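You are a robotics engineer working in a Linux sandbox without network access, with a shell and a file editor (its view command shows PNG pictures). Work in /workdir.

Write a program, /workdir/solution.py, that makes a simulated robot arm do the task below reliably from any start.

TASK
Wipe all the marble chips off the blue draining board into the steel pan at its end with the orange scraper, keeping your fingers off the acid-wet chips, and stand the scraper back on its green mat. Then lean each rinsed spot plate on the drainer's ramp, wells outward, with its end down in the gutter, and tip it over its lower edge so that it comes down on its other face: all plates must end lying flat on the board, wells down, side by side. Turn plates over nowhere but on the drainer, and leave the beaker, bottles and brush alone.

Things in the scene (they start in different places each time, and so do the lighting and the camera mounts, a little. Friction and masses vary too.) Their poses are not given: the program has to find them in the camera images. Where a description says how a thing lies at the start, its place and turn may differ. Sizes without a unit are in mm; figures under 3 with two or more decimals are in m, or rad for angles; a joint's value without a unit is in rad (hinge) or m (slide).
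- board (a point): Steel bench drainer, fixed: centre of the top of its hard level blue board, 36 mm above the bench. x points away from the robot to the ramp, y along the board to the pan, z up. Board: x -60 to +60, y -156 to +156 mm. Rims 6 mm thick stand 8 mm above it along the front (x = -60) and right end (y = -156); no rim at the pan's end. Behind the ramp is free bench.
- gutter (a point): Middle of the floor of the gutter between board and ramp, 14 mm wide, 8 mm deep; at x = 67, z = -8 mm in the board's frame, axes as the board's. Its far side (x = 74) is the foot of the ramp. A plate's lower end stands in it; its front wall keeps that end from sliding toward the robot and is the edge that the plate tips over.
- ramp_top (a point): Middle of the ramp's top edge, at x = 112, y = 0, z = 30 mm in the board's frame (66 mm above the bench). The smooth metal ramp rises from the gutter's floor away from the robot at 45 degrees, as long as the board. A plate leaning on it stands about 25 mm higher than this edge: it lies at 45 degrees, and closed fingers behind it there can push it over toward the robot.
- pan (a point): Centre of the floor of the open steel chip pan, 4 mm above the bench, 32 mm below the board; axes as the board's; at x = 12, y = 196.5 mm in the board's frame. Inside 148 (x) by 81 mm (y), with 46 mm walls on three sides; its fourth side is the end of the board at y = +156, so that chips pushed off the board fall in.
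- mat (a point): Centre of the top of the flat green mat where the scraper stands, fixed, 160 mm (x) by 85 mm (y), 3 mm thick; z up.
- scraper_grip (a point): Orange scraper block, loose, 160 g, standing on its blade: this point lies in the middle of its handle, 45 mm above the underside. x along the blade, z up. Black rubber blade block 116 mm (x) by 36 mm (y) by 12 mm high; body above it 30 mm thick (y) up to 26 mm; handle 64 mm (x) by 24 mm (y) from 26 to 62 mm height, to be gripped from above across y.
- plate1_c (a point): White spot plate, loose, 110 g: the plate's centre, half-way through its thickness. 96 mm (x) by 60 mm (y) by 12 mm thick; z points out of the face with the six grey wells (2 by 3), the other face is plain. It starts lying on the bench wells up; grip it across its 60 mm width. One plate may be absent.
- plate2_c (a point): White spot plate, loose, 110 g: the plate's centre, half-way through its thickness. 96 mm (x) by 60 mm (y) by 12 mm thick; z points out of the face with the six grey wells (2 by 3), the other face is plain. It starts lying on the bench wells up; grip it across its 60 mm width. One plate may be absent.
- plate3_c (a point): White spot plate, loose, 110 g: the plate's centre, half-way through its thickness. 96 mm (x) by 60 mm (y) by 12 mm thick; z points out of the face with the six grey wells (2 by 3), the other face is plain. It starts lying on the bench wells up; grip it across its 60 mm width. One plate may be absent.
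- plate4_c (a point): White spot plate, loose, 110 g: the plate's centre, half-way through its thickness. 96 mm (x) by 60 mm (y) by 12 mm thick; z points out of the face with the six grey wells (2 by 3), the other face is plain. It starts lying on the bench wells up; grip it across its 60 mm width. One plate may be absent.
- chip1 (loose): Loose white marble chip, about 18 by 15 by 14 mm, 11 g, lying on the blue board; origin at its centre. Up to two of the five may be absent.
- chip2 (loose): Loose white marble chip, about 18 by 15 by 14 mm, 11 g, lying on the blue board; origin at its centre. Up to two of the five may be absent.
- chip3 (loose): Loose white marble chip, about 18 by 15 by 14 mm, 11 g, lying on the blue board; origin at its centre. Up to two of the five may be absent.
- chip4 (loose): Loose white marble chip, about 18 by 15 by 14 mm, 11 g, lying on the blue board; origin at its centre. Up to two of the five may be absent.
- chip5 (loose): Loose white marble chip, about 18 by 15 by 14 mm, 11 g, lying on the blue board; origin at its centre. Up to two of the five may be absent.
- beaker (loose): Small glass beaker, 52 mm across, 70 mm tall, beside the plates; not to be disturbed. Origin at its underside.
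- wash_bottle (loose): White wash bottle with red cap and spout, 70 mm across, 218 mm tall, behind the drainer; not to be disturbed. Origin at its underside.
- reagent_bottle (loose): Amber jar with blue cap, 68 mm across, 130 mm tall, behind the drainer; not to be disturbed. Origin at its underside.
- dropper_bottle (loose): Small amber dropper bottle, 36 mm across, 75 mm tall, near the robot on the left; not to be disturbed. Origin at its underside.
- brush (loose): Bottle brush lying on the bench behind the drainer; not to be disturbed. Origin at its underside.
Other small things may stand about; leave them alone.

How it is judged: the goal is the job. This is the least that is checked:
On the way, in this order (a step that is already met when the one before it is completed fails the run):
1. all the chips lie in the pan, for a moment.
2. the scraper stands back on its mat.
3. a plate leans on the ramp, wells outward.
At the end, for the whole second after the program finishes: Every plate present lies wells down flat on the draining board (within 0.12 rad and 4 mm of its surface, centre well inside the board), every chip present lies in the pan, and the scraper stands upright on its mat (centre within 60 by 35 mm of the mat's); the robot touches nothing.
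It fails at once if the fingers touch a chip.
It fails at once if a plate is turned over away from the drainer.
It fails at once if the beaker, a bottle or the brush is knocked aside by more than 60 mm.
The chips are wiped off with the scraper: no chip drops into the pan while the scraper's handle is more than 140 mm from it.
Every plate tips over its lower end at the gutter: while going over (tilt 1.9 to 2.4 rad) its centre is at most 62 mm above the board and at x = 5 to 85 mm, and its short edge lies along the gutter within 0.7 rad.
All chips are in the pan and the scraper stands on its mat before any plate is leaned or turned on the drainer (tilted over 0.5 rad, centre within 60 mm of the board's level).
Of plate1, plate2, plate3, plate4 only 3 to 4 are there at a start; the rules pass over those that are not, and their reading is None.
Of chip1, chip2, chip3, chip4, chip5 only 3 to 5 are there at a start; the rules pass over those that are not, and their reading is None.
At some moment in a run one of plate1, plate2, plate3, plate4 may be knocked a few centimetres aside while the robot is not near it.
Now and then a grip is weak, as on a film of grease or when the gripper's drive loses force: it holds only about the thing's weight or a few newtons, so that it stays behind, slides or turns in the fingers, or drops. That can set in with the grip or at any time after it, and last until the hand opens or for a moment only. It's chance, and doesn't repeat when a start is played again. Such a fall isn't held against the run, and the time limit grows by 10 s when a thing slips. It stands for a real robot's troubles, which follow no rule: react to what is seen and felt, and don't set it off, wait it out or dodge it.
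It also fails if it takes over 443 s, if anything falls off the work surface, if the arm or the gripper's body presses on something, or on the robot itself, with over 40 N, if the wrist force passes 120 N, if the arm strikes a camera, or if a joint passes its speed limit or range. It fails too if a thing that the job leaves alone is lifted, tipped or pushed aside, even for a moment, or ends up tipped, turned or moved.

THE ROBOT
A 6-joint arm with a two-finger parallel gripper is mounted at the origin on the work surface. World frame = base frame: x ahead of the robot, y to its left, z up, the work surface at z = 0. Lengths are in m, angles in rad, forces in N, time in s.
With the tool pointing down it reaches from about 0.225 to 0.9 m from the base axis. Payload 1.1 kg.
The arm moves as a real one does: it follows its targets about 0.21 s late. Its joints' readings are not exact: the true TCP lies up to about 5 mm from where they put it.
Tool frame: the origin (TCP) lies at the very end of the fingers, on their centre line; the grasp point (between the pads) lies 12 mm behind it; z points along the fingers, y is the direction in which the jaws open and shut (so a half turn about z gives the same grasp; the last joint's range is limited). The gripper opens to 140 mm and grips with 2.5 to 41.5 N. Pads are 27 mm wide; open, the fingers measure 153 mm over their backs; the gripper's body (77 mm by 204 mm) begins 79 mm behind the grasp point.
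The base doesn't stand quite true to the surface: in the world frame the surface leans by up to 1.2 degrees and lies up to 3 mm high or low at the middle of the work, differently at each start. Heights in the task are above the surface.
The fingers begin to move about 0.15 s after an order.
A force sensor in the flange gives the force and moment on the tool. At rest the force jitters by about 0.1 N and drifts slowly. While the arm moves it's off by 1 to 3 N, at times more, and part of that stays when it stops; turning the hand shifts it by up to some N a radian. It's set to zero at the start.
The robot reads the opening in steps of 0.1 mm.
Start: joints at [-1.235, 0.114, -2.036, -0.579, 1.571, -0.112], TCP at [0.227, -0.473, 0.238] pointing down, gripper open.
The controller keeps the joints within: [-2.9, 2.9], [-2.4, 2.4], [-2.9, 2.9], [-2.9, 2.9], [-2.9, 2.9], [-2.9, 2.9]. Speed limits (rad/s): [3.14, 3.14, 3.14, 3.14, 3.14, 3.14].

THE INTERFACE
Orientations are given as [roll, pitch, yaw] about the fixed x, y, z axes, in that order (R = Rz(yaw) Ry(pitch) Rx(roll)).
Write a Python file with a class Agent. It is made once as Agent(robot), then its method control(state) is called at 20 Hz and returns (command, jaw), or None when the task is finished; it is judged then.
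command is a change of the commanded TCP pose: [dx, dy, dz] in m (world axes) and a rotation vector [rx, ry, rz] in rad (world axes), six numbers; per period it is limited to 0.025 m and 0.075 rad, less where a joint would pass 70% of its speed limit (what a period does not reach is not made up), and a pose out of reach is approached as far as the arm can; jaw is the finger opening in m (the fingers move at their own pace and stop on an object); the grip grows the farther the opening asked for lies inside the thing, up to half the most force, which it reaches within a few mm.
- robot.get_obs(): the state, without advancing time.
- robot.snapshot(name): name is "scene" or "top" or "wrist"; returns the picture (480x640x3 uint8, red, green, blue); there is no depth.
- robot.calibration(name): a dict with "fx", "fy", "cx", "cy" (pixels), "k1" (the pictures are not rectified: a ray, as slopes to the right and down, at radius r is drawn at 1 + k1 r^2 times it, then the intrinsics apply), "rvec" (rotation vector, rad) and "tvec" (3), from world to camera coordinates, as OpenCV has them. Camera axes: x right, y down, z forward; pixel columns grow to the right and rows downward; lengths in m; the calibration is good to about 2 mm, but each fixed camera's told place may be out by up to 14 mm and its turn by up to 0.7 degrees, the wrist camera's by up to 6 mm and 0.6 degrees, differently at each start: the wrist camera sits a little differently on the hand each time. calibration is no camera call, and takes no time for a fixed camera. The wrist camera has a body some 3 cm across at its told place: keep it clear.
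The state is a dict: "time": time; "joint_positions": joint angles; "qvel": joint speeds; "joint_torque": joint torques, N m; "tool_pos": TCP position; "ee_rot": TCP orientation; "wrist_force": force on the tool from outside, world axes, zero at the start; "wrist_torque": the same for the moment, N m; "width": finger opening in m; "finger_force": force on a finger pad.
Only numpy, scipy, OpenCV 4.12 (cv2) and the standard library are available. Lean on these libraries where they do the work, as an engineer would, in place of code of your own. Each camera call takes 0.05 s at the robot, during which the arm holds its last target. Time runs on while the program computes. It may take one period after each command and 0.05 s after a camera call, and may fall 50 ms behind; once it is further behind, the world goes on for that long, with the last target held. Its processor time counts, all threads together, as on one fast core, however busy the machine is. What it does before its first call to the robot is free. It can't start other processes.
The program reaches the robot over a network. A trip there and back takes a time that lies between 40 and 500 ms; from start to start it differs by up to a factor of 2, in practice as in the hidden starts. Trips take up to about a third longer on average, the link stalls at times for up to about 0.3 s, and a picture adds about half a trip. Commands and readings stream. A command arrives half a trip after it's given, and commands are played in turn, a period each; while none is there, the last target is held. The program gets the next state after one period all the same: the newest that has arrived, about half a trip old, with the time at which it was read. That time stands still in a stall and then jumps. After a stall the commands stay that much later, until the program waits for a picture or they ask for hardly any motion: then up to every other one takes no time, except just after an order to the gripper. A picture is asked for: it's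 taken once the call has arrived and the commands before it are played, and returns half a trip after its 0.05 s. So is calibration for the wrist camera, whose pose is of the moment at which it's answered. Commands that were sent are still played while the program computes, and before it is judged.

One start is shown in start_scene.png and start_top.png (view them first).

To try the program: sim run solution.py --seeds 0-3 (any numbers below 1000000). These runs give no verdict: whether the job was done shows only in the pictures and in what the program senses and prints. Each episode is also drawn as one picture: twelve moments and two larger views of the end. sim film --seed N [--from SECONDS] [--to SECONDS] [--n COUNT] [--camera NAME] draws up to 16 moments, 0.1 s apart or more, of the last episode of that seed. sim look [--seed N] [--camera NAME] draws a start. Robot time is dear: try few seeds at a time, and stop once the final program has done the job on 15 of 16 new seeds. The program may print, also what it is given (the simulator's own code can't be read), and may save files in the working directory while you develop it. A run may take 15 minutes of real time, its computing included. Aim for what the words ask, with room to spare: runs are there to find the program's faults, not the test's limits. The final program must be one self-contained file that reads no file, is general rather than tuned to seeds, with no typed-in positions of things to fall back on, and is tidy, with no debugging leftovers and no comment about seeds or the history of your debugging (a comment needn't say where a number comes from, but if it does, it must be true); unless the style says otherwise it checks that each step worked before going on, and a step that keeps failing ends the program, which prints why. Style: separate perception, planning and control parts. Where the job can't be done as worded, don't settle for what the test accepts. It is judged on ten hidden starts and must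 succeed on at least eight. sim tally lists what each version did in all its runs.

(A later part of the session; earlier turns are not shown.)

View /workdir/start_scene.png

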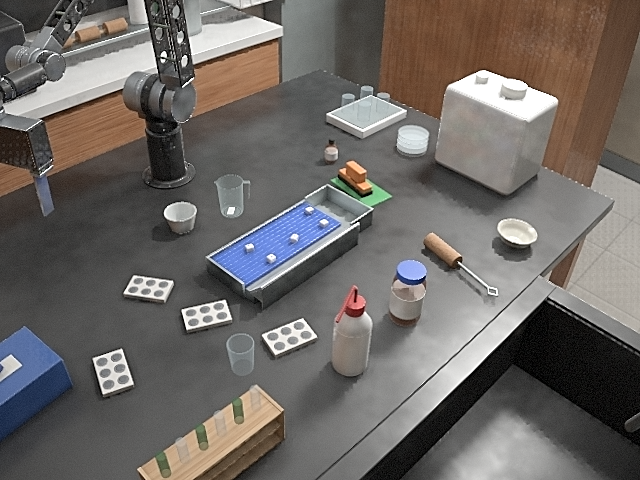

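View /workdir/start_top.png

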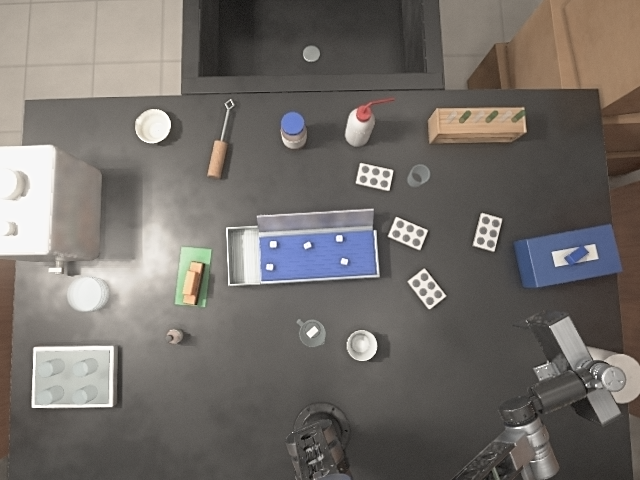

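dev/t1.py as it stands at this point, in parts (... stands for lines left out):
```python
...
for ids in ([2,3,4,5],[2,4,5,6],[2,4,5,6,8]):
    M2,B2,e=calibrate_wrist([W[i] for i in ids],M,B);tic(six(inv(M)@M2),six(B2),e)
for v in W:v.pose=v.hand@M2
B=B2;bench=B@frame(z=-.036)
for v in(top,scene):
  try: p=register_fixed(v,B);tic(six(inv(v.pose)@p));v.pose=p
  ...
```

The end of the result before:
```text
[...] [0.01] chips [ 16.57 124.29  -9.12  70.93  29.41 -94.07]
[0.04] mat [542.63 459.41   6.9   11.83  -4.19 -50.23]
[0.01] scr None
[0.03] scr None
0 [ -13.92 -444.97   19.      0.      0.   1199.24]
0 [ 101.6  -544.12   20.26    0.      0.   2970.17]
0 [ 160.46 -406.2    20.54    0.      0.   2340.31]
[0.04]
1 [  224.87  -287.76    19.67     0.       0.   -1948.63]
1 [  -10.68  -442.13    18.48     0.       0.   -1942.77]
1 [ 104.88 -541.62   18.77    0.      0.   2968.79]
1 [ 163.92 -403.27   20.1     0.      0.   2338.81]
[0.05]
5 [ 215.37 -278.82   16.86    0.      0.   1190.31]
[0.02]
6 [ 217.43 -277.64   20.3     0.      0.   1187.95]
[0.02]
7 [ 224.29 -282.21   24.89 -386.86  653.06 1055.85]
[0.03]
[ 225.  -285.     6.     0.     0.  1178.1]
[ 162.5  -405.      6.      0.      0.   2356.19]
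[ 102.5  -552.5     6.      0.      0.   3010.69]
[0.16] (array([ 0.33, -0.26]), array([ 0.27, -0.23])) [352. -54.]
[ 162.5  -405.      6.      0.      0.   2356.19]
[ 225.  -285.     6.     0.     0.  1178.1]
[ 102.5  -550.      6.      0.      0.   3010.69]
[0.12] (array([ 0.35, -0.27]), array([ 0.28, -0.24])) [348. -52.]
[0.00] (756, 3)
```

```bash
cd /workdir; cat >> dev/t1.py <<'E'
import solution
obs=[]
for i in (0,1,5,6,7):
    w=find_wells(W[i])[:,:2]
    for p in find_plates(W[i],bench):
        if i==7: continue
        u=W[i].project(apply(p,WELLS)); px=w[norm(u[:,None]-w,axis=2).argmin(1)]
        q=W[i].on_plane(px,bench,.012)*1000; print(i,(norm(q[2]-q[0])+norm(q[5]-q[3]))/4,norm(q[3:]-q[:3],axis=1).mean(),q.mean(0))
o=[]
for i in (10,11):
    v=W[i];m=orange_mask(v);im=v.image.copy();cv2.drawContours(im,[b[:,None] for b in blobs(m&v.clear_of_hand(),50)],-1,(0,0,255));o.append(im)
    ol=blobs(m&v.clear_of_hand(),50)[0]
    p,e=fit_outline(v,ol[::3].astype(float),SCRAPER_ORANGE,mat@frame(-.02,0,yaw=.04),np.array([.02,.02,.01,.005,.005,.2]));print(six(p),e)
    for b in SCRAPER_ORANGE: cv2.polylines(im,[cv2.convexHull(v.project(apply(p,corners(b))).round().astype('i4'))],True,(0,0,0))
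cv2.imwrite('dev/d/m0.png',np.hstack([cv2.resize(x[150:460,160:400],None,fx=3,fy=3,interpolation=0) for x in o])[...,::-1])
E
python3 dev/t1.py | tail -12
```

View /workdir/dev/d/m.png

View /workdir/dev/d/m0.png

```text
[0.00] (756, 3)
0 29.965659000783695 28.880028114836254 [ -16.8  -443.02   12.  ]
0 30.04884733323938 29.00279459142062 [ 102.6  -545.56   12.  ]
0 30.052533554808235 29.077687372703092 [ 163.65 -402.59   12.  ]
1 29.99351772197423 28.955754348226517 [ 225.99 -283.24   12.  ]
1 29.91644674743938 28.868825422551293 [ -17.09 -442.88   12.  ]
1 29.925470447155046 28.925171534116227 [ 102.05 -545.61   12.  ]
1 30.033536933795894 29.011320881478564 [ 162.91 -402.74   12.  ]
5 29.943545672874286 28.907349682869135 [ 226.05 -287.45   12.  ]
6 29.923175311091157 29.141259021740808 [ 224.8  -286.53   12.  ]
[463.46 477.19  -1.91  13.55  -3.79 -48.95] 2.3189067012053566
[442.81 480.13 -28.93 -47.41  -4.42 -33.48] 3.4955272669946247
```

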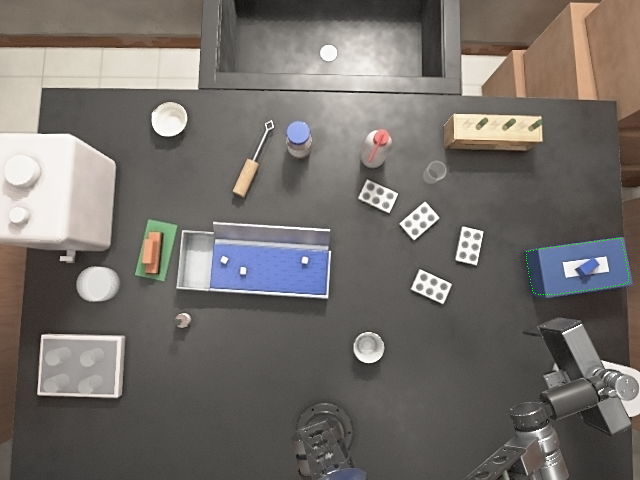

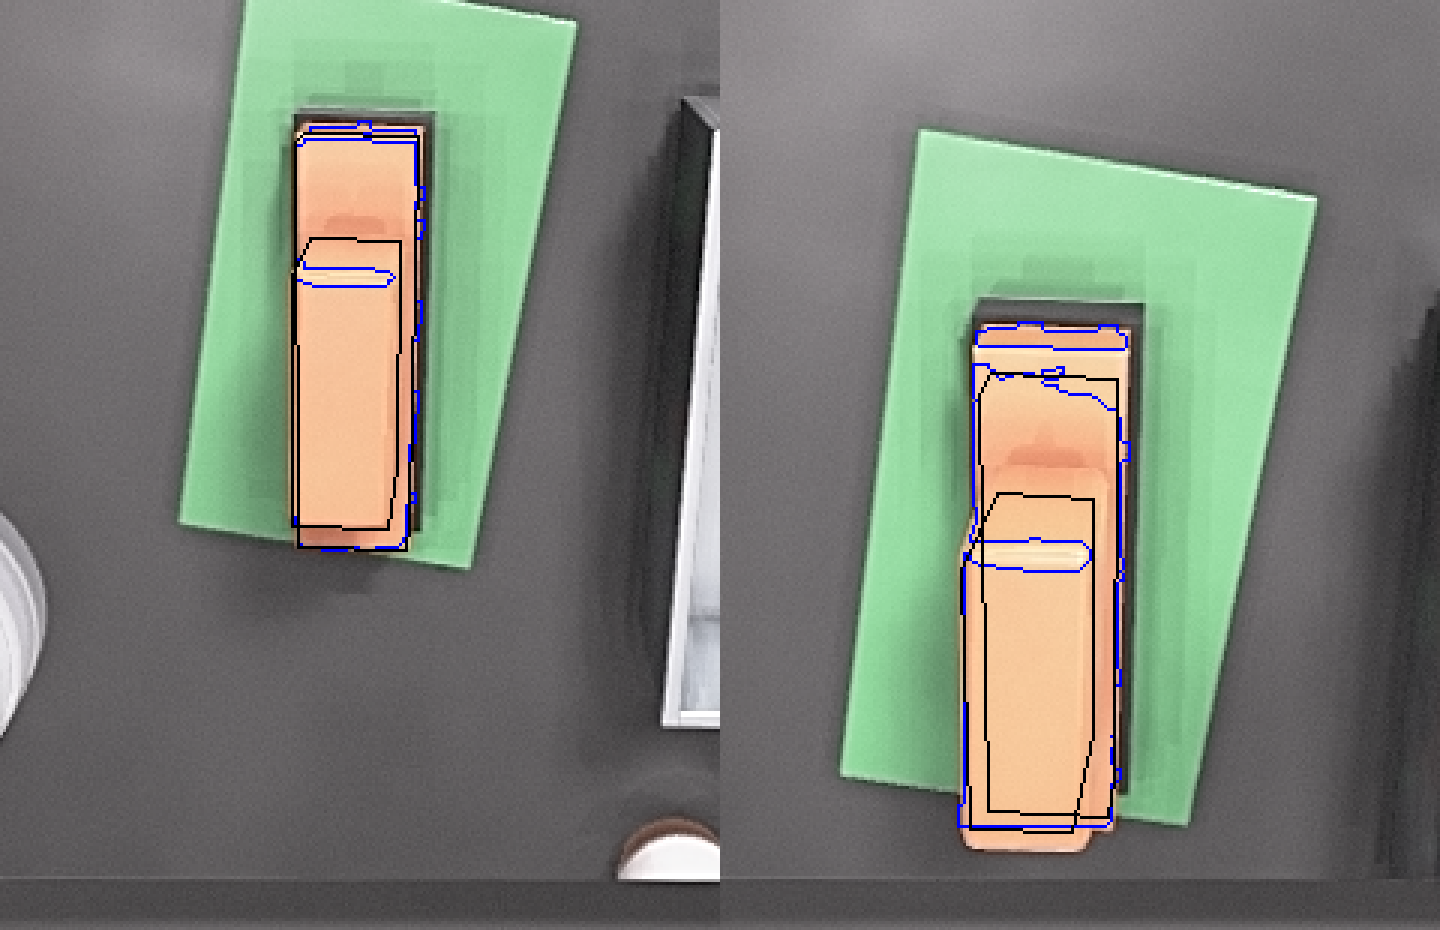

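```bash
cd /workdir; python3 - <<'E'
s=open('solution.py').read()
s=s.replace("for y in (-14, 14) for x in (-29, 0, 29)","for y in (-14.5, 14.5) for x in (-30, 0, 30)")
s=s.replace("mask = (view.red - view.blue > 0.25 * view.red + 10) & (view.red - view.green > 0.13 * view.red + 5)","mask = (view.red - view.blue > 0.13 * view.red + 14) & (view.red > view.green + 4)")
s=s.replace("wood = (view.red - view.blue > 0.2 * view.red + 8) & (view.red > 110)","wood = (view.red - view.blue > 0.1 * view.red + 10) & (view.red > 90)")
s=s.replace('''def register_fixed(''','''def bench_frame(board):
    """The bench's surface, with its origin and heading those of the robot's base."""
    surface = board @ frame(z=-BOARD_HEIGHT)
    base = inv(surface)
    return surface @ frame(base[0, 3], base[1, 3], yaw=heading(base))


def register_fixed(''')
s+='''

# =============================================================================
# Planning
# =============================================================================

CAMERA_BODY = box((55, 99), (-1, 43), (-195, -151))
WRIST_HOUSING = box((-42, 42), (-42, 42), (-275, -185))
WRIST_LINK = box((-200, 0), (-45, 45), (-45, 45))

TALL_MARGIN = 6 * MM       # allowance for the error in a tall thing's place
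ROOMY = 12 * MM            # clearance beyond which more makes no difference
LOW_CLUTTER = 75 * MM      # glassware, hard to see, is this tall near the plates
ANY_CLUTTER = 105 * MM     # and this tall near the robot
CARRY_HEIGHT = 0.105

Transfer = namedtuple("Transfer", "above pick before near place target width opening")


def wrist_link(hand):
    """Pose of the arm's link behind the wrist; None if the joints cannot reach with a margin."""
    shoulder, upper, fore, link, offset, tool = 0.2455, 0.4368, 0.3802, 0.1538, 0.0587, 0.233
    axis = hand[:3, 2]
    wrist = hand[:3, 3] - tool * axis
    if norm(wrist[:2]) < 0.2:
        return None
    base = np.arctan2(wrist[1], wrist[0]) - np.arcsin(offset / norm(wrist[:2]))
    out, side = np.array([np.cos(base), np.sin(base), 0]), np.array([-np.sin(base), np.cos(base), 0])
    along = np.cross(axis, side)
    along /= norm(along)
    joint = wrist - link * along
    radius, height = joint @ out, joint[2] - shoulder
    if not 0.16 < np.hypot(radius, height) < 0.79:
        return None
    elbow = np.arccos((radius ** 2 + height ** 2 - upper ** 2 - fore ** 2) / (2 * upper * fore))
    lift = np.arctan2(radius, height) - np.arctan2(fore * np.sin(elbow), upper + fore * np.cos(elbow))
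    bend = np.arctan2(along @ out, along[2]) - lift - elbow
    twist = np.arctan2(-along @ hand[:3, 1], along @ hand[:3, 0])
    if abs(bend) > 2.6 or abs(twist) > 2.7:
        return None
    return rigid(wrist, Rotation.from_matrix(np.c_[along, side, np.cross(along, side)]))


def coordinates(hand):
    """Position and angles of a hand pose, with the yaw the last joint can take."""
    roll, pitch, yaw = Rotation.from_matrix((hand @ DOWN)[:3, :3]).as_euler("xyz")
    bearing = np.arctan2(hand[1, 3], hand[0, 3]) - 0.12
    return np.r_[hand[:3, 3], roll, pitch, bearing + wrap(yaw - bearing)]


def hand_pose(coords):
    return frame(*coords) @ DOWN


def gap(points, pose, boxes):
    """Least signed distance from points to boxes given in a frame."""
    local = apply(inv(pose), points)
    bounds = np.vstack(boxes)
    local = local[((local > bounds.min(0) - 0.03) & (local < bounds.max(0) + 0.03)).all(1)]
    if not len(local):
        return 0.03
    boxes = np.array(boxes)[:, None]
    outside = np.maximum(boxes[:, :, 0] - local, local - boxes[:, :, 1])
    return (norm(np.maximum(outside, 0), axis=2) + np.minimum(outside.max(2), 0)).min()


def cylinder(axis, radius, bottom, top):
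    angle, z = np.meshgrid(np.linspace(0, 2 * np.pi, 24, endpoint=False), np.linspace(bottom, top, 10))
    return np.c_[axis[0] + radius * np.cos(angle.ravel()), axis[1] + radius * np.sin(angle.ravel()), z.ravel()]


def bottle_points(wash_bottle, jar):
    """Surface points (bench frame) of the wash bottle and the reagent jar."""
    axis, tip = wash_bottle
    points = [cylinder(axis, 35 * MM, 0.01, 0.155), cylinder(axis, 19 * MM, 0.155, 0.188),
              cylinder(jar, 34 * MM, 0.01, 0.13)]
    points += [np.linspace((*axis, z), (*tip, z), 14) for z in (0.19, 0.205, 0.22)]
    return np.vstack(points)


def drainer_points():
    """Surface points of the drainer in the board's frame."""
    parts = [box((-60, 60), (-156, 156), (0, 0)),
             box((-66, -60), (-162, 156), (8, 8)), box((-66, 60), (-162, -156), (8, 8)),
             box((-66, -66), (-162, 243), (-30, 8)), box((-66, 116), (-162, -162), (-30, 0)),
             box((112, 118), (-162, 162), (30, 30)), box((118, 118), (-162, 162), (-30, 30)),
             box((-66, -62), (156, 241), (14, 14)), box((86, 90), (156, 241), (14, 14)),
             box((-66, 90), (237, 241), (14, 14))]
    ramp = apply(frame(*RAMP_FOOT, pitch=-RAMP_SLOPE), grid(box((0, 53), (-162, 156), (0, 0)), 6 * MM))
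    return np.vstack([grid(part, 6 * MM) for part in parts] + [ramp])


class Planner:
    """Chooses hand poses and routes that keep clear of everything known."""

    def __init__(self, board, bench, tall):
        self.board, self.bench, self.tall = board, bench, tall
        self.drainer = apply(board, drainer_points())
        self.set_plates([])

    def set_plates(self, plates):
        """Take these plates as obstacles."""
        self.low = np.vstack([self.drainer] + [apply(p, grid(PLATE, 6 * MM)) for p in plates])

    def height(self, pose, boxes):
        """Height of the lowest corner of some boxes above the bench."""
        return apply(inv(self.bench) @ pose, np.vstack([corners(b) for b in boxes]))[:, 2].min()

    def clearance(self, hand, opening, load=None):
        """Room to the tall things, negative if the pose is not safe; load is a held plate's pose in the hand."""
        link = wrist_link(hand)
        fingers = finger_boxes(opening)
        if (link is None or self.height(link, [WRIST_LINK]) < ANY_CLUTTER
                or self.height(hand, [HAND_BODY, CAMERA_BODY]) < LOW_CLUTTER or self.height(hand, fingers) < -2 * MM
                or gap(self.low, hand, fingers + [HAND_BODY]) < 0.8 * MM):
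            return -1.0
        room = min(gap(self.tall, hand, fingers + [HAND_BODY, CAMERA_BODY, WRIST_HOUSING]),
                   gap(self.tall, link, [WRIST_LINK]))
        if load is not None:
            room = min(room, gap(self.tall, hand @ load, [PLATE]))
        return min(room - TALL_MARGIN, ROOMY)

    def path_clearance(self, poses, opening, load=None):
        least = self.clearance(poses[0], opening, load)
        for a, b in itertools.pairwise(map(coordinates, poses)):
            steps = int(max(norm(b[:3] - a[:3]) / 0.025, norm(b[3:] - a[3:]) / 0.2)) + 2
            for coords in np.linspace(a, b, steps)[1:]:
                if least < -TALL_MARGIN:
                    return least
                least = min(least, self.clearance(hand_pose(coords), opening, load))
        return least

    @staticmethod
    def choose(options, enough=ROOMY):
        """From (clearance, option) pairs in order of preference: the first with enough room, else the roomiest."""
        best = (-np.inf, None)
        for clearance, option in options:
            if clearance >= enough:
                return clearance, option
            if clearance > best[0] + MM:
                best = (clearance, option)
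        return best

    def route(self, start, goal, opening, load=None):
        """Poses by which to travel above the low things and round or over the tall ones."""
        def inward(pose):
            return moved(pose, np.r_[-0.1 * pose[:2, 3] / norm(pose[:2, 3]), 0])

        def aloft(pose):
            return raised(pose, max(0.26 - pose[2, 3], 0))

        routes = ([], [inward(start)], [inward(goal)], [inward(start), inward(goal)], [aloft(start), aloft(goal)],
                  [inward(start), aloft(inward(start)), aloft(goal)], [aloft(start), aloft(inward(goal)), inward(goal)])
        ends = min(self.clearance(start, opening, load), self.clearance(goal, opening, load))
        clearance, via = self.choose(((self.path_clearance([start, *via, goal], opening, load), via) for via in routes),
                                     ends - 2 * MM)
        if clearance < min(ends - 2 * MM, 0):
            raise Failure("there is no clear way for the hand")
        return [*via, goal]

    def viewpoint(self, target, mount, yaw, distance, tilt=0.15):
        """A safe hand pose whose camera sees a point above the fingers' tips."""
        sight = np.array([0, -0.13, 1])

        def options():
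            for extra, lean in itertools.product((0, 0.04, 0.08, 0.12, 0.18), (tilt, 0)):
                hand = frame(pitch=-lean, yaw=yaw) @ DOWN
                hand = moved(hand, target - apply(hand @ mount, (distance + extra) * sight))
                yield self.clearance(hand, JAW_MAX), hand

        clearance, hand = self.choose(options())
        if clearance < 0:
            raise Failure("there is no safe place to look from")
        return hand

    # ---- moving plates ----

    def leaning(self, lane):
        """A plate's pose just clear of the ramp and the gutter's floor, +x up the ramp."""
        return (self.board @ frame(RAMP_FOOT[0], lane, RAMP_FOOT[2], pitch=-RAMP_SLOPE)
                @ frame(x=PLATE_LENGTH / 2 + 1.5 * MM, z=PLATE_THICKNESS / 2 + 2 * MM))

    def lying(self, lane, x=15 * MM):
        return self.board @ frame(x, lane, PLATE_THICKNESS / 2)

    @staticmethod
    def grasp(lean, shift=0.0, turn=0.0):
        """The hand in a plate's frame, leaning to its camera's side, tips 2 mm above the plate's underside."""
        tip = 2 * MM + 13.5 * MM * abs(np.sin(lean)) - PLATE_THICKNESS / 2
        return frame(yaw=turn) @ frame(shift - 10 * MM * np.sin(lean), 0, tip, pitch=lean) @ DOWN

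    def pick_options(self, plate, grasp, width):
        """(clearance, (hover pose, grasp pose, opening)) for both ends of a plate."""
        picks = sorted((plate @ grasp, plate @ HALF_TURN @ grasp), key=lambda p: abs(heading(p)))
        for pick, spare in itertools.product(picks, (20 * MM, 10 * MM)):
            rise = max(CARRY_HEIGHT - apply(inv(self.bench), pick[:3, 3])[2], 0.04)
            for above in (raised(pick, rise), pick @ frame(z=rise / pick[2, 2])):
                yield self.path_clearance([pick, above], width + spare), (above, pick, width + spare)

    def lean_options(self, plate, lane):
        target = self.leaning(lane)
        for shift, lean in itertools.product((0, -14 * MM, 14 * MM), (0.26, 0.36, 0.15, 0.0)):
            grasp = self.grasp(lean, shift)
            place = target @ grasp
            near = place @ frame(z=-0.04)
            before = raised(self.lying(lane, 0.02), CARRY_HEIGHT - BOARD_HEIGHT) @ grasp
            room = self.path_clearance([place, near, before], PLATE_WIDTH + 16 * MM)
            if room > -TALL_MARGIN:
                for clearance, (above, pick, opening) in self.pick_options(plate, grasp, PLATE_WIDTH):
                    yield min(room, clearance), Transfer(above, pick, before, near, place, target, PLATE_WIDTH, opening)

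    def lean(self, plate, lane):
        """(clearance, Transfer) that takes a plate to the ramp, gripped across its width."""
        return self.choose(self.lean_options(plate, lane), ROOMY / 2)

    def put(self, plate, spots):
        """(clearance, Transfer) that lays a plate on one of some spots, with any grip."""
        def options():
            for lean, (turn, width) in itertools.product((0.0, 0.2, 0.34, -0.2, -0.34),
                                                         ((0.0, PLATE_WIDTH), (np.pi / 2, PLATE_LENGTH))):
                grasp = self.grasp(lean, turn=turn)
                room, picked = self.choose(self.pick_options(plate, grasp, width))
                for spot in spots if room > 0 else ():
                    clearance, (before, place, opening) = self.choose(
                        self.pick_options(raised(spot, 1.5 * MM), grasp, width))
                    yield min(room, clearance), Transfer(*picked[:2], before, None, place, place @ inv(grasp),
                                                         width, min(opening, picked[2]))
        return self.choose(options())

    def staging_spots(self, vacated, lane):
        """Free places to set a plate down for a better grip: where others lay, or its lane on the board."""
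        turned = [spot @ frame(yaw=yaw) for spot in vacated for yaw in (0, np.pi / 2)]
        return [spot for spot in turned + [self.lying(lane, 8 * MM)]
                if gap(self.low, raised(spot, 2 * MM), [PLATE]) > MM and self.lean(spot, lane)[0] > 0]

    def tip(self, plate):
        """(clearance, hand poses) to tip a leaning plate with the far finger of the open hand.

        With the jaws across the ramp only one thin finger goes behind the plate,
        where the bottles may leave no room for more.  It follows the arc of the plate's upper end.
        """
        ends = apply(inv(self.board) @ plate, [(x, 0, -PLATE_THICKNESS / 2) for x in PLATE[:, 0]])
        foot, top = ends[ends[:, 2].argsort()]
        slope = np.arctan2(top[2] - foot[2], top[0] - foot[0])
        overlap_down = 12 * MM
        stations = [(top[0] + 4 * MM, top[2] + 0.035, 1), (top[0] + 4 * MM, top[2] - overlap_down, 1)]
        for share in np.linspace(0, 1, 7):
            angle = slope + share * (np.pi / 2 - slope)
            stations.append((foot[0] + PLATE_LENGTH * np.cos(angle),
                             foot[2] + PLATE_LENGTH * np.sin(angle) - overlap_down, 1 - share))
        stations.append((0.03, 0.072, 0))

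        def options():
            for lean, aside, side in itertools.product((0.0, 0.15), (0, 10 * MM, -10 * MM), (-1, 1)):
                poses = [self.board @ frame(x, top[1] + aside, z, pitch=-lean * share)
                         @ frame(x=-JAW_MAX / 2, yaw=side * np.pi / 2) @ DOWN for x, z, share in stations]
                yield min(self.clearance(pose, JAW_MAX) for pose in poses[:2] + poses[3::3]), poses
        return self.choose(options(), ROOMY / 2)

    def lanes(self):
        """Four places along the board in the order to fill them, each with whether a plate can be tipped there."""
        room = {}
        for y in range(-120, 125, 4):
            plate = self.leaning(y * MM)
            room[y] = min(self.tip(plate)[0], gap(self.tall, plate, [PLATE]) - TALL_MARGIN,
                          self.clearance(plate @ self.grasp(0.15), PLATE_WIDTH + 16 * MM), ROOMY / 2)
        needed = min(2 * MM, max(room.values()))
        if needed < -TALL_MARGIN / 2:
            raise Failure("the bottles leave no room to tip a plate anywhere on the ramp")

        def merit(ys):
            return (sum(1000 + room[y] / MM * 10 for y in ys if room[y] >= needed)
                    - sum(abs(np.diff(ys) - 76)) - abs(ys[0] + ys[-1] - 4) / 2)

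        layouts = [np.cumsum([first, *pitches]) for first in room
                   for pitches in itertools.product((72, 76, 80, 88), repeat=3)]
        best = max((ys for ys in layouts if ys[-1] in room), key=merit)
        return [(y * MM, room[y] >= needed) for y in best[::-1]]


# =============================================================================
# Control
# =============================================================================

PERIOD = 0.05
FAST, STEADY, SLOW, CREEP = 0.28, 0.1, 0.03, 0.004      # m/s
TURN_RATE = 1.1                                         # rad/s
SQUEEZE = 12 * MM


class Arm:
    """Motions, as generators that yield one (command, jaw) pair per period."""

    def __init__(self, robot):
        self.robot = robot
        self.state = robot.get_obs()
        self.pose = self.measured()
        self.jaw = JAW_MAX
        self.lenses = {name: robot.calibration(name) for name in ("top", "scene", "wrist")}
        self.fixed = {name: told_pose(self.lenses[name]) for name in ("top", "scene")}
        self.mount = inv(self.pose) @ told_pose(self.lenses["wrist"])

    def measured(self):
        return rigid(self.state["tool_pos"], Rotation.from_euler("xyz", self.state["ee_rot"]))

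    def force(self):
        return np.array(self.state["wrist_force"])

    def picture(self, name="wrist"):
        image = self.robot.snapshot(name)
        if name != "wrist":
            return View(image, self.lenses[name], self.fixed[name])
        self.state = self.robot.get_obs()
        hand = self.measured()
        return View(image, self.lenses[name], hand @ self.mount, hand, self.state["width"])

    def follow(self, legs, stop=None):
        """Pass smoothly through (pose, speed) legs; returns True if stop() cut the motion short."""
        points = np.array([coordinates(pose) for pose in [self.pose] + [pose for pose, _ in legs]])
        steps = np.diff(points, axis=0)
        durations = np.maximum(norm(steps[:, :3], axis=1) / [speed for _, speed in legs],
                               norm(steps[:, 3:], axis=1) / TURN_RATE)
        knots = np.r_[0, np.cumsum(durations + 1e-6)]
        times = np.arange(-4, knots[-1] / PERIOD + 5) * PERIOD
        path = np.array([np.interp(times, knots, column) for column in points.T])
        for _ in range(2):
            path = uniform_filter1d(path, 5, mode="nearest")
        for coords in path.T[1:]:
            if stop is not None and stop():
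                return True
            previous, self.pose = self.pose, hand_pose(coords)
            turn = Rotation.from_matrix(self.pose[:3, :3] @ previous[:3, :3].T).as_rotvec()
            yield np.r_[self.pose[:3, 3] - previous[:3, 3], turn], self.jaw
        return False

    def hold(self, reading, tolerance, done, at_least):
        """Hold still until a reading is steady and done(), or has long been steady."""
        start = since = self.state["time"]
        anchor = reading()
        while True:
            yield np.zeros(6), self.jaw
            now = self.state["time"]
            if norm(reading() - anchor) > tolerance:
                anchor, since = reading(), now
            if now - since > 1.3 or now - start > 6 or (now - start > at_least and now - since > 0.12 and done()):
                return

    def settle(self, free=True):
        """Wait for the arm to catch up; if it is free, take its reading as the commanded pose."""
        def arrived():
            distance, angle = apart(self.measured(), self.pose)
            return distance < (2.5 if free else 6) * MM and angle < 0.015

        yield from self.hold(lambda: apply(self.measured(), (0.1, 0, 0)), 0.2 * MM, arrived, 0.4 if free else 0.8)
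        if free:
            self.pose = self.measured()

    def move(self, legs, stop=None):
        stopped = yield from self.follow(legs, stop)
        yield from self.settle()
        return stopped

    def open(self, opening):
        self.jaw = opening
        yield from self.hold(lambda: self.state["width"], 0.3 * MM, lambda: abs(self.state["width"] - opening) < 2 * MM, 0.3)

    def grip(self, width):
        """Close on a thing; returns whether something of its width is held."""
        self.jaw = width - SQUEEZE
        yield from self.hold(lambda: self.state["width"], 0.3 * MM, lambda: self.state["width"] < width + 3 * MM, 0.5)
        return abs(self.state["width"] - width) < 4 * MM

    def empty(self):
        """Whether the fingers have closed on nothing."""
        return self.state["width"] < self.jaw + SQUEEZE / 2

    def pressed(self, limit):
        """A test for an upward force that has grown by more than limit."""
        rest = self.force()[2]
        return lambda: self.force()[2] - rest > limit

    def touch_down(self, depth, speed=CREEP):
        """Lower the hand until it meets something; returns the pose there, or None."""
        pressed = self.pressed(3.5)
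        yield from self.follow([(raised(self.pose, -depth), speed)], pressed)
        yield from self.settle(free=False)
        return self.measured() if pressed() else None


class Job:
    """The sequence of the task; every step is checked before the next."""

    def __init__(self, arm):
        self.arm = arm
        self.board = self.bench = self.planner = None
        self.lanes = []
        self.loose = []         # plates last seen with their wells showing
        self.turned = []        # plates lying wells down on the board
        self.vacated = []       # places on the bench that plates have left

    def run(self):
        yield from self.survey()
        yield from self.clear_chips()
        yield from self.turn_plates()

    def report(self, message):
        print(f"{self.arm.state['time']:6.1f} s  {message}")

    def travel(self, goal, load=None, then=(), stop=None):
        opening = max(self.arm.jaw, self.arm.state["width"])
        poses = self.planner.route(self.arm.pose, goal, opening, load)
        return (yield from self.arm.move([(pose, FAST) for pose in poses] + list(then), stop))

    def look_at(self, point, yaw, distance, tilt=0.15):
        self.arm.jaw = JAW_MAX
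        yield from self.travel(self.planner.viewpoint(point, self.arm.mount, yaw, distance, tilt))
        return self.arm.picture()

    def look_at_board(self):
        return (yield from self.look_at(apply(self.board, (0.03, 0, 0)), heading(self.board), 0.33, 0.2))

    # ---- survey ----

    def survey(self):
        """Find the drainer, calibrate the cameras on it, and map the tall things."""
        arm = self.arm
        top, scene = arm.picture("top"), arm.picture("scene")
        board = find_board(top)
        bench = bench_frame(board)
        bottles = self.find_bottles(top, scene, bench)
        self.planner = Planner(board, bench, apply(bench, bottle_points(*bottles)))
        views = []
        for x, yaw, tilt, distance in ((0.0, -1.45, 0.4, 0.39), (0.0, 0.0, 0.4, 0.35), (0.0, 1.45, 0.4, 0.39),
                                       (-0.01, 0.0, 0.05, 0.3)):
            views.append((yield from self.look_at(apply(board, (x, 0, 0)), heading(board) + yaw, distance, tilt)))
        arm.mount, self.board, error = calibrate_wrist(views, arm.mount, board)
        if error > 0.8:
            raise Failure("the views of the board do not agree")
        self.bench = bench_frame(self.board)
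        for name, view in (("top", top), ("scene", scene)):
            try:
                view.pose = arm.fixed[name] = register_fixed(view, self.board)
            except Failure:
                self.report(f"the {name} camera keeps its told pose")

        wash_bottle, jar = self.find_bottles(top, scene, self.bench)
        clutter = find_clutter(top, self.bench, self.board)
        self.planner = Planner(self.board, self.bench, apply(self.bench, bottle_points(wash_bottle, jar)))
        view = yield from self.look_at(apply(self.bench, (*wash_bottle[0], CAP_HEIGHT)), 0.0, 0.27, 0.35)
        wash_bottle = find_wash_bottle(view, self.bench, wash_bottle[0]) or wash_bottle
        tall = np.vstack([apply(self.bench, bottle_points(wash_bottle, jar)), clutter])
        self.planner = Planner(self.board, self.bench, tall)
        self.lanes = self.planner.lanes()
        self.mat = find_mat([top, scene], self.bench)

    @staticmethod
    def find_bottles(top, scene, bench):
        wash_bottle = find_wash_bottle(top, bench) or find_wash_bottle(scene, bench)
        jars = [jar for jar in (find_jar(top, bench), find_jar(scene, bench)) if jar is not None]
        if wash_bottle is None or not jars:
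            raise Failure("the bottles that must be avoided are not to be seen")
        return wash_bottle, jars[0]

    # ---- chips ----

    def clear_chips(self):
        """Wipe until the board is clear and the scraper stands on its mat."""
        chips = find_chips((yield from self.look_at_board()), self.board)
        scraper = home = yield from self.locate_scraper(self.mat)
        for _ in range(6):
            self.report(f"{len(chips)} chips on the board")
            yield from self.use_scraper(scraper, home, chips)
            scraper = yield from self.locate_scraper(self.arm.pose)
            at_home = apart(scraper, home)[0] < 0.012
            if at_home:
                self.spot_loose_plates()
            chips = find_chips((yield from self.look_at_board()), self.board)
            if at_home and not chips:
                return self.report("the chips are in the pan and the scraper is on its mat")
        raise Failure("wiping the board keeps failing")

    def locate_scraper(self, near):
        """The scraper's pose, looked for under a given place."""
        x, y, _ = apply(inv(self.bench), near[:3, 3])
        ground = self.bench @ frame(x, y, MAT_HEIGHT, yaw=heading(self.board))
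        for distance in (0.28, 0.36):
            view = yield from self.look_at(apply(ground, (0, 0, 0.03)), heading(self.board), distance, 0.1)
            for height, sigma in ((0, (0.02, 0.02, 0.002, 0.002, 0.002, 0.2)),
                                  (BOARD_HEIGHT - MAT_HEIGHT, (0.02, 0.02, 0.002, 0.002, 0.002, 0.2)),
                                  (0.02, (0.02, 0.02, 0.02, 0.15, 0.15, 0.2))):
                scraper = find_scraper(view, raised(ground, height), np.array(sigma))
                if scraper is not None:
                    return scraper
        raise Failure("the scraper is not standing where it can be taken")

    def use_scraper(self, scraper, home, chips):
        """Take the scraper, wipe any chips off and stand it at home; gives up if it slips."""
        arm = self.arm
        grasp = frame(z=33 * MM) @ DOWN

        def aloft(pose):
            return raised(pose, max(0.088 - apply(inv(self.bench), pose[:3, 3])[2], 0.02)) @ grasp

        arm.jaw = HANDLE_WIDTH + 30 * MM
        yield from self.travel(aloft(scraper), then=[(scraper @ grasp, STEADY)])
        if (yield from arm.grip(HANDLE_WIDTH)):
            held = scraper_in_hand(arm.picture())

            def firm():
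                return not arm.empty() and overlap(held, scraper_in_hand(arm.picture())) > 0.85

            legs = [(aloft(scraper), STEADY * 1.5)]
            if chips:
                yield from self.wipe(legs, chips, grasp, firm)
                legs = [(aloft(arm.pose @ inv(grasp)), STEADY * 1.5)]
            if not arm.empty():
                yield from arm.move(legs + [(aloft(home), FAST), (raised(home, 0.04) @ grasp, STEADY)], arm.empty)
            if firm():
                yield from arm.move([(raised(home, 4 * MM) @ grasp, STEADY / 2)])
                yield from arm.touch_down(10 * MM)
            elif not arm.empty():
                self.report("the scraper has slid in the fingers")
                yield from arm.touch_down(45 * MM, 2.5 * CREEP)
        if arm.empty():
            self.report("the scraper has slipped out")
        yield from arm.follow([(arm.measured(), SLOW)])
        yield from arm.open(HANDLE_WIDTH + 30 * MM)
        yield from arm.move([(raised(arm.pose, max(0.13 - arm.pose[2, 3], 0.03)), STEADY * 1.5)])

    def wipe(self, legs, chips, grasp, firm):
        """Carry the scraper behind the last chip and sweep the board into the pan."""
        arm = self.arm
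        x = np.clip(max(chip[0] for chip in chips) - 50 * MM, 6 * MM, 18 * MM)
        half = BLADE[1, 1]
        clear_of_rim = -BOARD_Y + half + 4 * MM
        start = min(chip[1] for chip in chips) - CHIP_RADIUS - half - 4 * MM
        on_rim = start < clear_of_rim
        start = np.clip(start, -BOARD_Y - half - 3 * MM, -BOARD_Y + half - 4 * MM) if on_rim else clear_of_rim

        def over(y, height):
            return self.board @ frame(x, y, height) @ grasp

        if arm.pose[1, 3] > apply(self.board, (0, BOARD_Y, 0))[1]:
            legs = legs + [(over(0.19, 0.052), FAST), (over(0.12, 0.028), FAST)]
        yield from arm.move(legs + [(over(start, 0.028), FAST)], arm.empty)
        if not firm():
            return
        stages = [(start, RIM_HEIGHT, clear_of_rim)] if on_rim else []
        for begin, level, end in stages + [(clear_of_rim, 0.0, BOARD_Y - half + 7 * MM)]:
            yield from arm.move([(over(begin, level + 4 * MM), STEADY / 2)])
            contact = yield from arm.touch_down(9 * MM)
            if contact is not None:
                level = (inv(self.board) @ contact @ inv(grasp))[2, 3]
            yield from arm.move([(over(begin, level + 1.5 * MM), SLOW)])
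            rest = arm.force()
            if (yield from arm.move([(over(end, level + 1.5 * MM), 0.06)],
                                    lambda: arm.empty() or norm(arm.force() - rest) > 25)):
                return self.report("the wipe was cut short")

    # ---- plates ----

    def note_plates(self, plates):
        """Record newly seen plates in place of the older sightings nearest to them."""
        for plate in plates:
            self.loose = [p for p in self.loose if apart(p, plate)[0] > 0.055]
        self.loose += plates

    def spot_loose_plates(self):
        self.loose = []
        for name in ("scene", "top"):
            self.note_plates(spot_plates(self.arm.picture(name), self.bench))

    def forget(self, plate):
        self.loose = [p for p in self.loose if p is not plate]

    def obstacles_but(self, plate):
        self.planner.set_plates([p for p in self.loose + self.turned if p is not plate])

    def on_board(self, plate):
        """A plate's pose in the board's frame if it is over the drainer, else None."""
        local = inv(self.board) @ plate
        return local if -0.07 < local[0, 3] < 0.13 and abs(local[1, 3]) < 0.17 else None

    def leans(self, plate):
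        """Whether a plate stands in the gutter, square enough to be tipped."""
        local = self.on_board(plate)
        return (local is not None and 0.055 < local[0, 3] < 0.108 and 0.015 < local[2, 3] < 0.05
                and local[0, 2] < -0.55 and abs(local[1, 1]) > 0.97)

    def inspect_board(self):
        """Update what is known of the plates on the drainer."""
        self.obstacles_but(None)
        view = yield from self.look_at_board()
        self.loose = [p for p in self.loose if self.on_board(p) is None]
        self.note_plates(find_plates(view, self.bench))
        self.turned = [p for p in find_turned_plates(view, self.board)
                       if all(apart(p, other)[0] > 0.03 for other in self.loose)]

    def lane_of(self, plate):
        y = (inv(self.board) @ plate)[1, 3]
        return min(self.lanes, key=lambda lane: abs(lane[0] - y))

    def well_laid(self, plate, slack):
        """Whether a turned plate lies square on the board, within slack of its lane."""
        local = inv(self.board) @ plate
        outline = apply(local, corners(PLATE))
        return (-8 * MM < local[0, 3] < 32 * MM and outline[:, 1].min() > -BOARD_Y - MM
                and abs(outline[:, 1] - self.lane_of(plate)[0]).max() < PLATE_WIDTH / 2 + slack)

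    def turn_plates(self):
        """Look, and do the most urgent thing, until all plates lie turned on the board."""
        count = len(self.loose)
        self.report(f"{count} plates on the bench")
        for _ in range(24):
            yield from self.inspect_board()
            taken = [self.lane_of(p) for p in self.turned]
            empty = [lane for lane in self.lanes if lane not in taken]
            usable = [y for y, free in empty if free]
            blocked = [y for y, free in empty if not free]
            leaning = [p for p in self.loose if self.leans(p)]
            astray = [p for p in self.turned if not self.well_laid(p, 9 * MM if self.loose else 14 * MM)]
            if leaning:
                yield from self.tip_over(leaning[0])
            elif astray:
                yield from self.shift(astray[0], self.lane_of(astray[0])[0])
            elif not self.loose:
                yield from self.search_bench()
                if not self.loose:
                    if len(self.turned) < max(count, 3):
                        raise Failure("a plate is missing")
                    return self.report(f"all {len(self.turned)} plates lie wells down on the board")
            elif blocked and len(usable) < len(self.loose) and any(free for _, free in taken):
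                movable = [p for p in self.turned if self.lane_of(p)[1]]
                yield from self.shift(*min(itertools.product(movable, blocked),
                                           key=lambda pair: abs(self.lane_of(pair[0])[0] - pair[1])))
            elif usable:
                yield from self.fetch(usable[0])
            else:
                raise Failure("there is no room left on the board")
        raise Failure("turning the plates keeps failing")

    def search_bench(self):
        """Take the arm out of the fixed cameras' way and look for plates left on the bench."""
        yield from self.look_at(apply(self.board, (0, 0.2, 0)), heading(self.board), 0.36)
        self.spot_loose_plates()
        self.loose = [p for p in self.loose if self.on_board(p) is None]

    def sight(self, view, plate):
        """The plate as a new view shows it, or None if it does not."""
        plates = find_plates(view, self.bench)
        nearest = min(plates, key=lambda p: apart(p, plate)[0], default=None)
        found = nearest is not None and apart(nearest, plate)[0] < 0.06
        if found:
            self.forget(plate)
        self.note_plates(plates)
        return nearest if found else None

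    def plan_fetch(self, plate, lane):
        """A transfer to the ramp, or failing that to a place where the plate can be gripped for one."""
        self.obstacles_but(plate)
        clearance, transfer = self.planner.lean(plate, lane)
        if clearance < 0:
            clearance, transfer = self.planner.put(plate, self.planner.staging_spots(self.vacated, lane))
        return transfer if clearance >= 0 else None

    def fetch(self, lane):
        """Bring the handiest loose plate to the ramp."""
        def hardness(plate):
            self.obstacles_but(plate)
            return (self.on_board(plate) is None, self.planner.lean(plate, lane)[0] < 0, apart(plate, self.board)[0])

        plate = min(self.loose, key=hardness)
        viewpoint, doubtful = None, False
        for _ in range(5):
            transfer = None if doubtful else self.plan_fetch(plate, lane)
            if transfer is not None and viewpoint is not None:
                distance, angle = apart(viewpoint, transfer.above)
                if distance < 0.03 and angle < 0.2:
                    return (yield from self.carry(plate, transfer))
            if transfer is None:
                view = yield from self.look_at(plate[:3, 3], np.arctan2(plate[1, 3], plate[0, 3]), 0.36)
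            else:
                self.arm.jaw = transfer.opening
                yield from self.travel(transfer.above)
                view = self.arm.picture()
            viewpoint, seen = view.hand, self.sight(view, plate)
            if seen is None and transfer is None:
                self.report("a plate is not where it was")
                return self.forget(plate)
            plate, doubtful = (plate, True) if seen is None else (seen, False)
        raise Failure("a plate lies where the hand cannot grip it safely")

    def shift(self, plate, lane):
        """Move a turned plate to a lane."""
        self.obstacles_but(plate)
        clearance, transfer = self.planner.put(plate, [self.planner.lying(lane)])
        if clearance < 0:
            raise Failure("a turned plate cannot be moved to its place")
        self.report("moving a turned plate to its place")
        self.arm.jaw = transfer.opening
        yield from self.travel(transfer.above)
        yield from self.carry(plate, transfer, wells_up=False)

    def carry(self, plate, transfer, wells_up=True):
        """Grip a plate, carry it and let it go; if it slips, look for it."""
        arm = self.arm
        load = inv(transfer.place) @ transfer.target
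        arm.jaw = transfer.opening
        pressed = arm.pressed(8)
        close = hand_pose(0.85 * coordinates(transfer.pick) + 0.15 * coordinates(transfer.above))
        yield from arm.follow([(transfer.above, STEADY), (close, STEADY * 1.3), (transfer.pick, SLOW)])
        yield from arm.settle(free=False)
        if pressed():
            yield from arm.move([(raised(arm.measured(), 1.5 * MM), SLOW)])
        self.forget(plate)
        arrived = False
        if (yield from arm.grip(transfer.width)):
            route = self.planner.route(transfer.above, transfer.before, transfer.width, load)
            legs = [(transfer.above, STEADY * 1.5)] + [(pose, FAST) for pose in route]
            if transfer.near is not None:
                legs.append((transfer.near, STEADY))
            yield from arm.move(legs, arm.empty)
            if not arm.empty():
                arrived = yield from self.set_down(transfer, load)
        if arrived:
            if self.on_board(plate) is None:
                self.vacated.append(plate)
            if wells_up:
                self.loose.append(transfer.target)
            return
        self.report("a plate has slipped")
        lost = arm.pose @ load
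        yield from arm.open(transfer.opening)
        yield from arm.move([(raised(arm.pose, max(transfer.above[2, 3] - arm.pose[2, 3], 0)), STEADY)])
        if wells_up:
            x, y, _ = apply(inv(self.bench), lost[:3, 3])
            view = yield from self.look_at(apply(self.bench, (x, y, 0)), np.arctan2(y, x), 0.4)
            self.note_plates(find_plates(view, self.bench))

    def set_down(self, transfer, load):
        """Put the held plate at its target, allowing for how it sits in the fingers; False if it fell."""
        arm = self.arm
        place = transfer.place
        if transfer.near is not None:
            view = arm.picture()
            for plate in find_plates(view, view.hand @ load):
                seen = min((inv(view.hand) @ p for p in (plate, plate @ HALF_TURN)), key=lambda p: apart(p, load)[1])
                corrected = transfer.target @ inv(seen)
                if apart(seen, load)[0] < 0.03 and self.planner.clearance(corrected, transfer.width) >= -TALL_MARGIN / 2:
                    place = corrected
        back = arm.pose
        close = hand_pose(coordinates(place) + (coordinates(back) - coordinates(place))
                          * min(12 * MM / apart(back, place)[0], 1) * (1, 1, 1, 0, 0, 0))
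        pressed = arm.pressed(8)
        yield from arm.follow([(close, STEADY), (place, SLOW * 0.7)], lambda: pressed() or arm.empty())
        yield from arm.settle(free=False)
        if arm.empty():
            return False
        if pressed():
            yield from arm.move([(raised(arm.measured(), MM), SLOW)])
        yield from arm.open(min(transfer.opening, transfer.width + 16 * MM))
        yield from arm.follow([(back, STEADY), (transfer.before, FAST)])
        return True

    def tip_over(self, plate):
        """Push a leaning plate's upper end toward the robot until it falls on its face."""
        self.obstacles_but(plate)
        clearance, poses = self.planner.tip(plate)
        if clearance < -TALL_MARGIN / 2:
            raise Failure("there is no room for a finger behind the leaning plate")
        self.report("tipping a plate")
        self.obstacles_but(None)
        yield from self.travel(poses[0])
        rest = self.arm.force()
        legs = [(poses[1], STEADY * 0.6)] + [(pose, SLOW * 1.5) for pose in poses[2:]]
        if (yield from self.arm.follow(legs, lambda: norm(self.arm.force() - rest) > 12)):
            self.report("the plate would not tip")
            yield from self.arm.settle(free=False)
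            yield from self.arm.follow([(self.arm.measured(), SLOW)])
        yield from self.arm.follow([(raised(self.arm.pose, 0.045), STEADY * 1.5)])
        self.forget(plate)


class Agent:
    def __init__(self, robot):
        self.arm = Arm(robot)
        self.job = Job(self.arm)
        self.steps = self.job.run()

    def control(self, state):
        self.arm.state = state
        try:
            return next(self.steps, None)
        except Failure as reason:
            self.job.report(f"stopping: {reason}")
            return None
'''
open('solution.py','w').write(s)
t=open('dev/t1.py').read().replace("bench=B@frame(z=-.036)","bench=bench_frame(B)")
t+='''
P=Planner(B,bench,np.vstack([apply(bench,bottle_points(find_wash_bottle(top,bench),find_jar(top,bench))),c]));tic()
print(P.lanes());tic()
pl=find_plates(W[1],bench)
for p in pl:
    P.set_plates([q for q in pl if q is not p]); cl,tr=P.lean(p,.11); tic(cl,six(p),coordinates(tr.pick))
    if cl<0:
        sp=P.staging_spots([pl[1]],.11); cl,tr=P.put(p,sp); tic(len(sp),cl,coordinates(tr.pick),tr.width)
for st,_,_ in log[::400]: print(wrist_link(rigid(st['tool_pos'],Rotation.from_euler('xyz',st['ee_rot']))) is None)
print([(round(st['time'],2),st['width']) for st,_,_ in log if 0.001<st['width']<.139][::3])
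'''
open('dev/t1.py','w').write(t)
E
python3 dev/t1.py
```

```text
[0.05] [435. 150.  36.   0.   0. -30.]
[0.22] [-4.27 -1.55 -1.67 -4.99 -4.49  9.71] [426.99 154.29  36.68  12.01  -5.29 -48.81] 0.2574147378656486
[0.22] [-4.14 -0.45 -1.13 -2.28 -4.81 10.09] [426.99 154.35  36.24  12.28  -6.91 -49.03] 0.19927064137881412
[0.25] [-3.97  0.54 -0.53  0.02 -5.34 11.15] [427.05 154.46  35.81  11.83  -4.19 -50.23] 0.25589397322960106
[0.04] [-2.02  4.05  2.44 -4.1  -0.22  7.81]
[0.04] [-9.69 -0.43 -8.32  3.91 -3.79  3.18]
[0.01] chips [ 18.83 124.36  -7.95  71.79  30.73 -92.87]
[0.01] chips [ -9.48  70.3   17.3  122.87  30.2  -94.36]
[0.01] chips [ 29.99 -95.61  17.1  122.61  -8.69  69.05]
[0.01] chips [ -5.98  71.12  33.64 -94.26  21.75 124.6 ]
[0.01] chips [ -7.94  70.36  18.86 123.96  30.78 -94.42]
[0.01] chips [ 16.57 124.29  -9.12  70.93  29.41 -94.07]
[0.03] mat [ 520.    449.95    6.68    1.63  -12.44 1049.96]
[0.02] scr [468.91 474.92  10.04  -4.43  -8.55 -48.75]
[0.01] scr [470.25 475.25  13.8   12.95  -3.8  -53.56]
0 [ 388.04 -286.63    5.23    0.      0.   1149.06]
0 [ 502.29 -395.09    6.53    0.      0.   2919.97]
0 [ 570.27 -255.61    6.81    0.      0.   2290.19]
[0.04]
1 [  638.72  -139.34     5.97     0.       0.   -1998.85]
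1 [  387.27  -286.65     4.74     0.       0.   -1992.91]
1 [ 501.53 -395.47    5.04    0.      0.   2918.58]
1 [ 569.74 -255.55    6.41    0.      0.   2288.65]
[0.05]
5 [ 638.99 -143.97    5.52    0.      0.   1140.11]
[0.01]
6 [ 637.5  -142.78    5.69    0.      0.   1137.77]
[0.01]
7 [ 637.1  -144.07    9.94 -387.75  650.49 1006.37]
[0.02]
[ 387.5 -290.     6.     0.     0.  1178.1]
[ 502.5  -400.      6.      0.      0.   2879.79]
[ 637.5 -142.5    6.     0.     0.  1178.1]
[ 570.   -257.5     6.      0.      0.   2356.19]
[0.12] (array([ 0.75, -0.12]), array([ 0.68, -0.09])) [776.  82.]
[ 387.5 -290.     6.     0.     0.  1178.1]
[ 502.5  -397.5     6.      0.      0.   2879.79]
[ 637.5 -140.     6.     0.     0.  1178.1]
[ 570.   -257.5     6.      0.      0.   2356.19]
[0.10] (array([ 0.76, -0.13]), array([ 0.7, -0.1])) [772.  86.]
[0.00] (2052, 3)
0 29.965659000783695 28.880028114836247 [ 388.21 -286.76   12.  ]
0 30.048847333239397 29.0027945914207 [ 502.32 -395.15   12.  ]
0 30.052533554808267 29.077687372703082 [ 570.46 -255.42   12.  ]
1 29.993517721974243 28.955754348226524 [ 638.71 -139.35   12.  ]
1 29.916446747439394 28.8688254225513 [ 387.92 -286.6    12.  ]
1 29.92547044715503 28.925171534116288 [ 501.76 -395.18   12.  ]
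1 30.03353693379589 29.01132088147861 [ 569.71 -255.53   12.  ]
5 29.94354567287433 28.90734968286921 [ 638.55 -143.56   12.  ]
6 29.923175311091143 29.141259021740826 [ 637.36 -142.58   12.  ]
[468.91 474.92  10.05  -4.44  -8.58 -48.71] 0.4777083821223505
[465.11 475.91  -1.92 -28.18   0.28 -45.17] 0.8000239441978596
[0.31]
[(np.float64(0.116), True), (np.float64(0.04), False), (np.float64(-0.036000000000000004), False), (np.float64(-0.112), False)]
[0.23]
[0.09] 0.010189654114260897 [  638.7   -139.38     3.37    -0.47    12.54 -1998.89] [ 0.64 -0.14  0.   -0.    0.37 -2.  ]
[0.01] 0.012 [  387.27  -286.66    -0.76    -0.4     12.54 -1992.94] [ 0.39 -0.29 -0.    0.    0.25  1.15]
[0.01] 0.012 [ 501.52 -395.48   -1.19  -12.37    2.09 2918.54] [ 0.5  -0.39 -0.    0.01  0.26 -0.22]
[0.01] 0.012 [ 569.72 -255.59    2.14  -11.23   -5.6  2288.65] [ 0.57 -0.25  0.    0.01  0.27 -0.85]
False
False
[(43.92, 0.138816), (44.07, 0.11246400000000001), (44.23, 0.078192), (44.38, 0.045504), (44.51, 0.016560000000000002), (44.65, 0.001008)]
```

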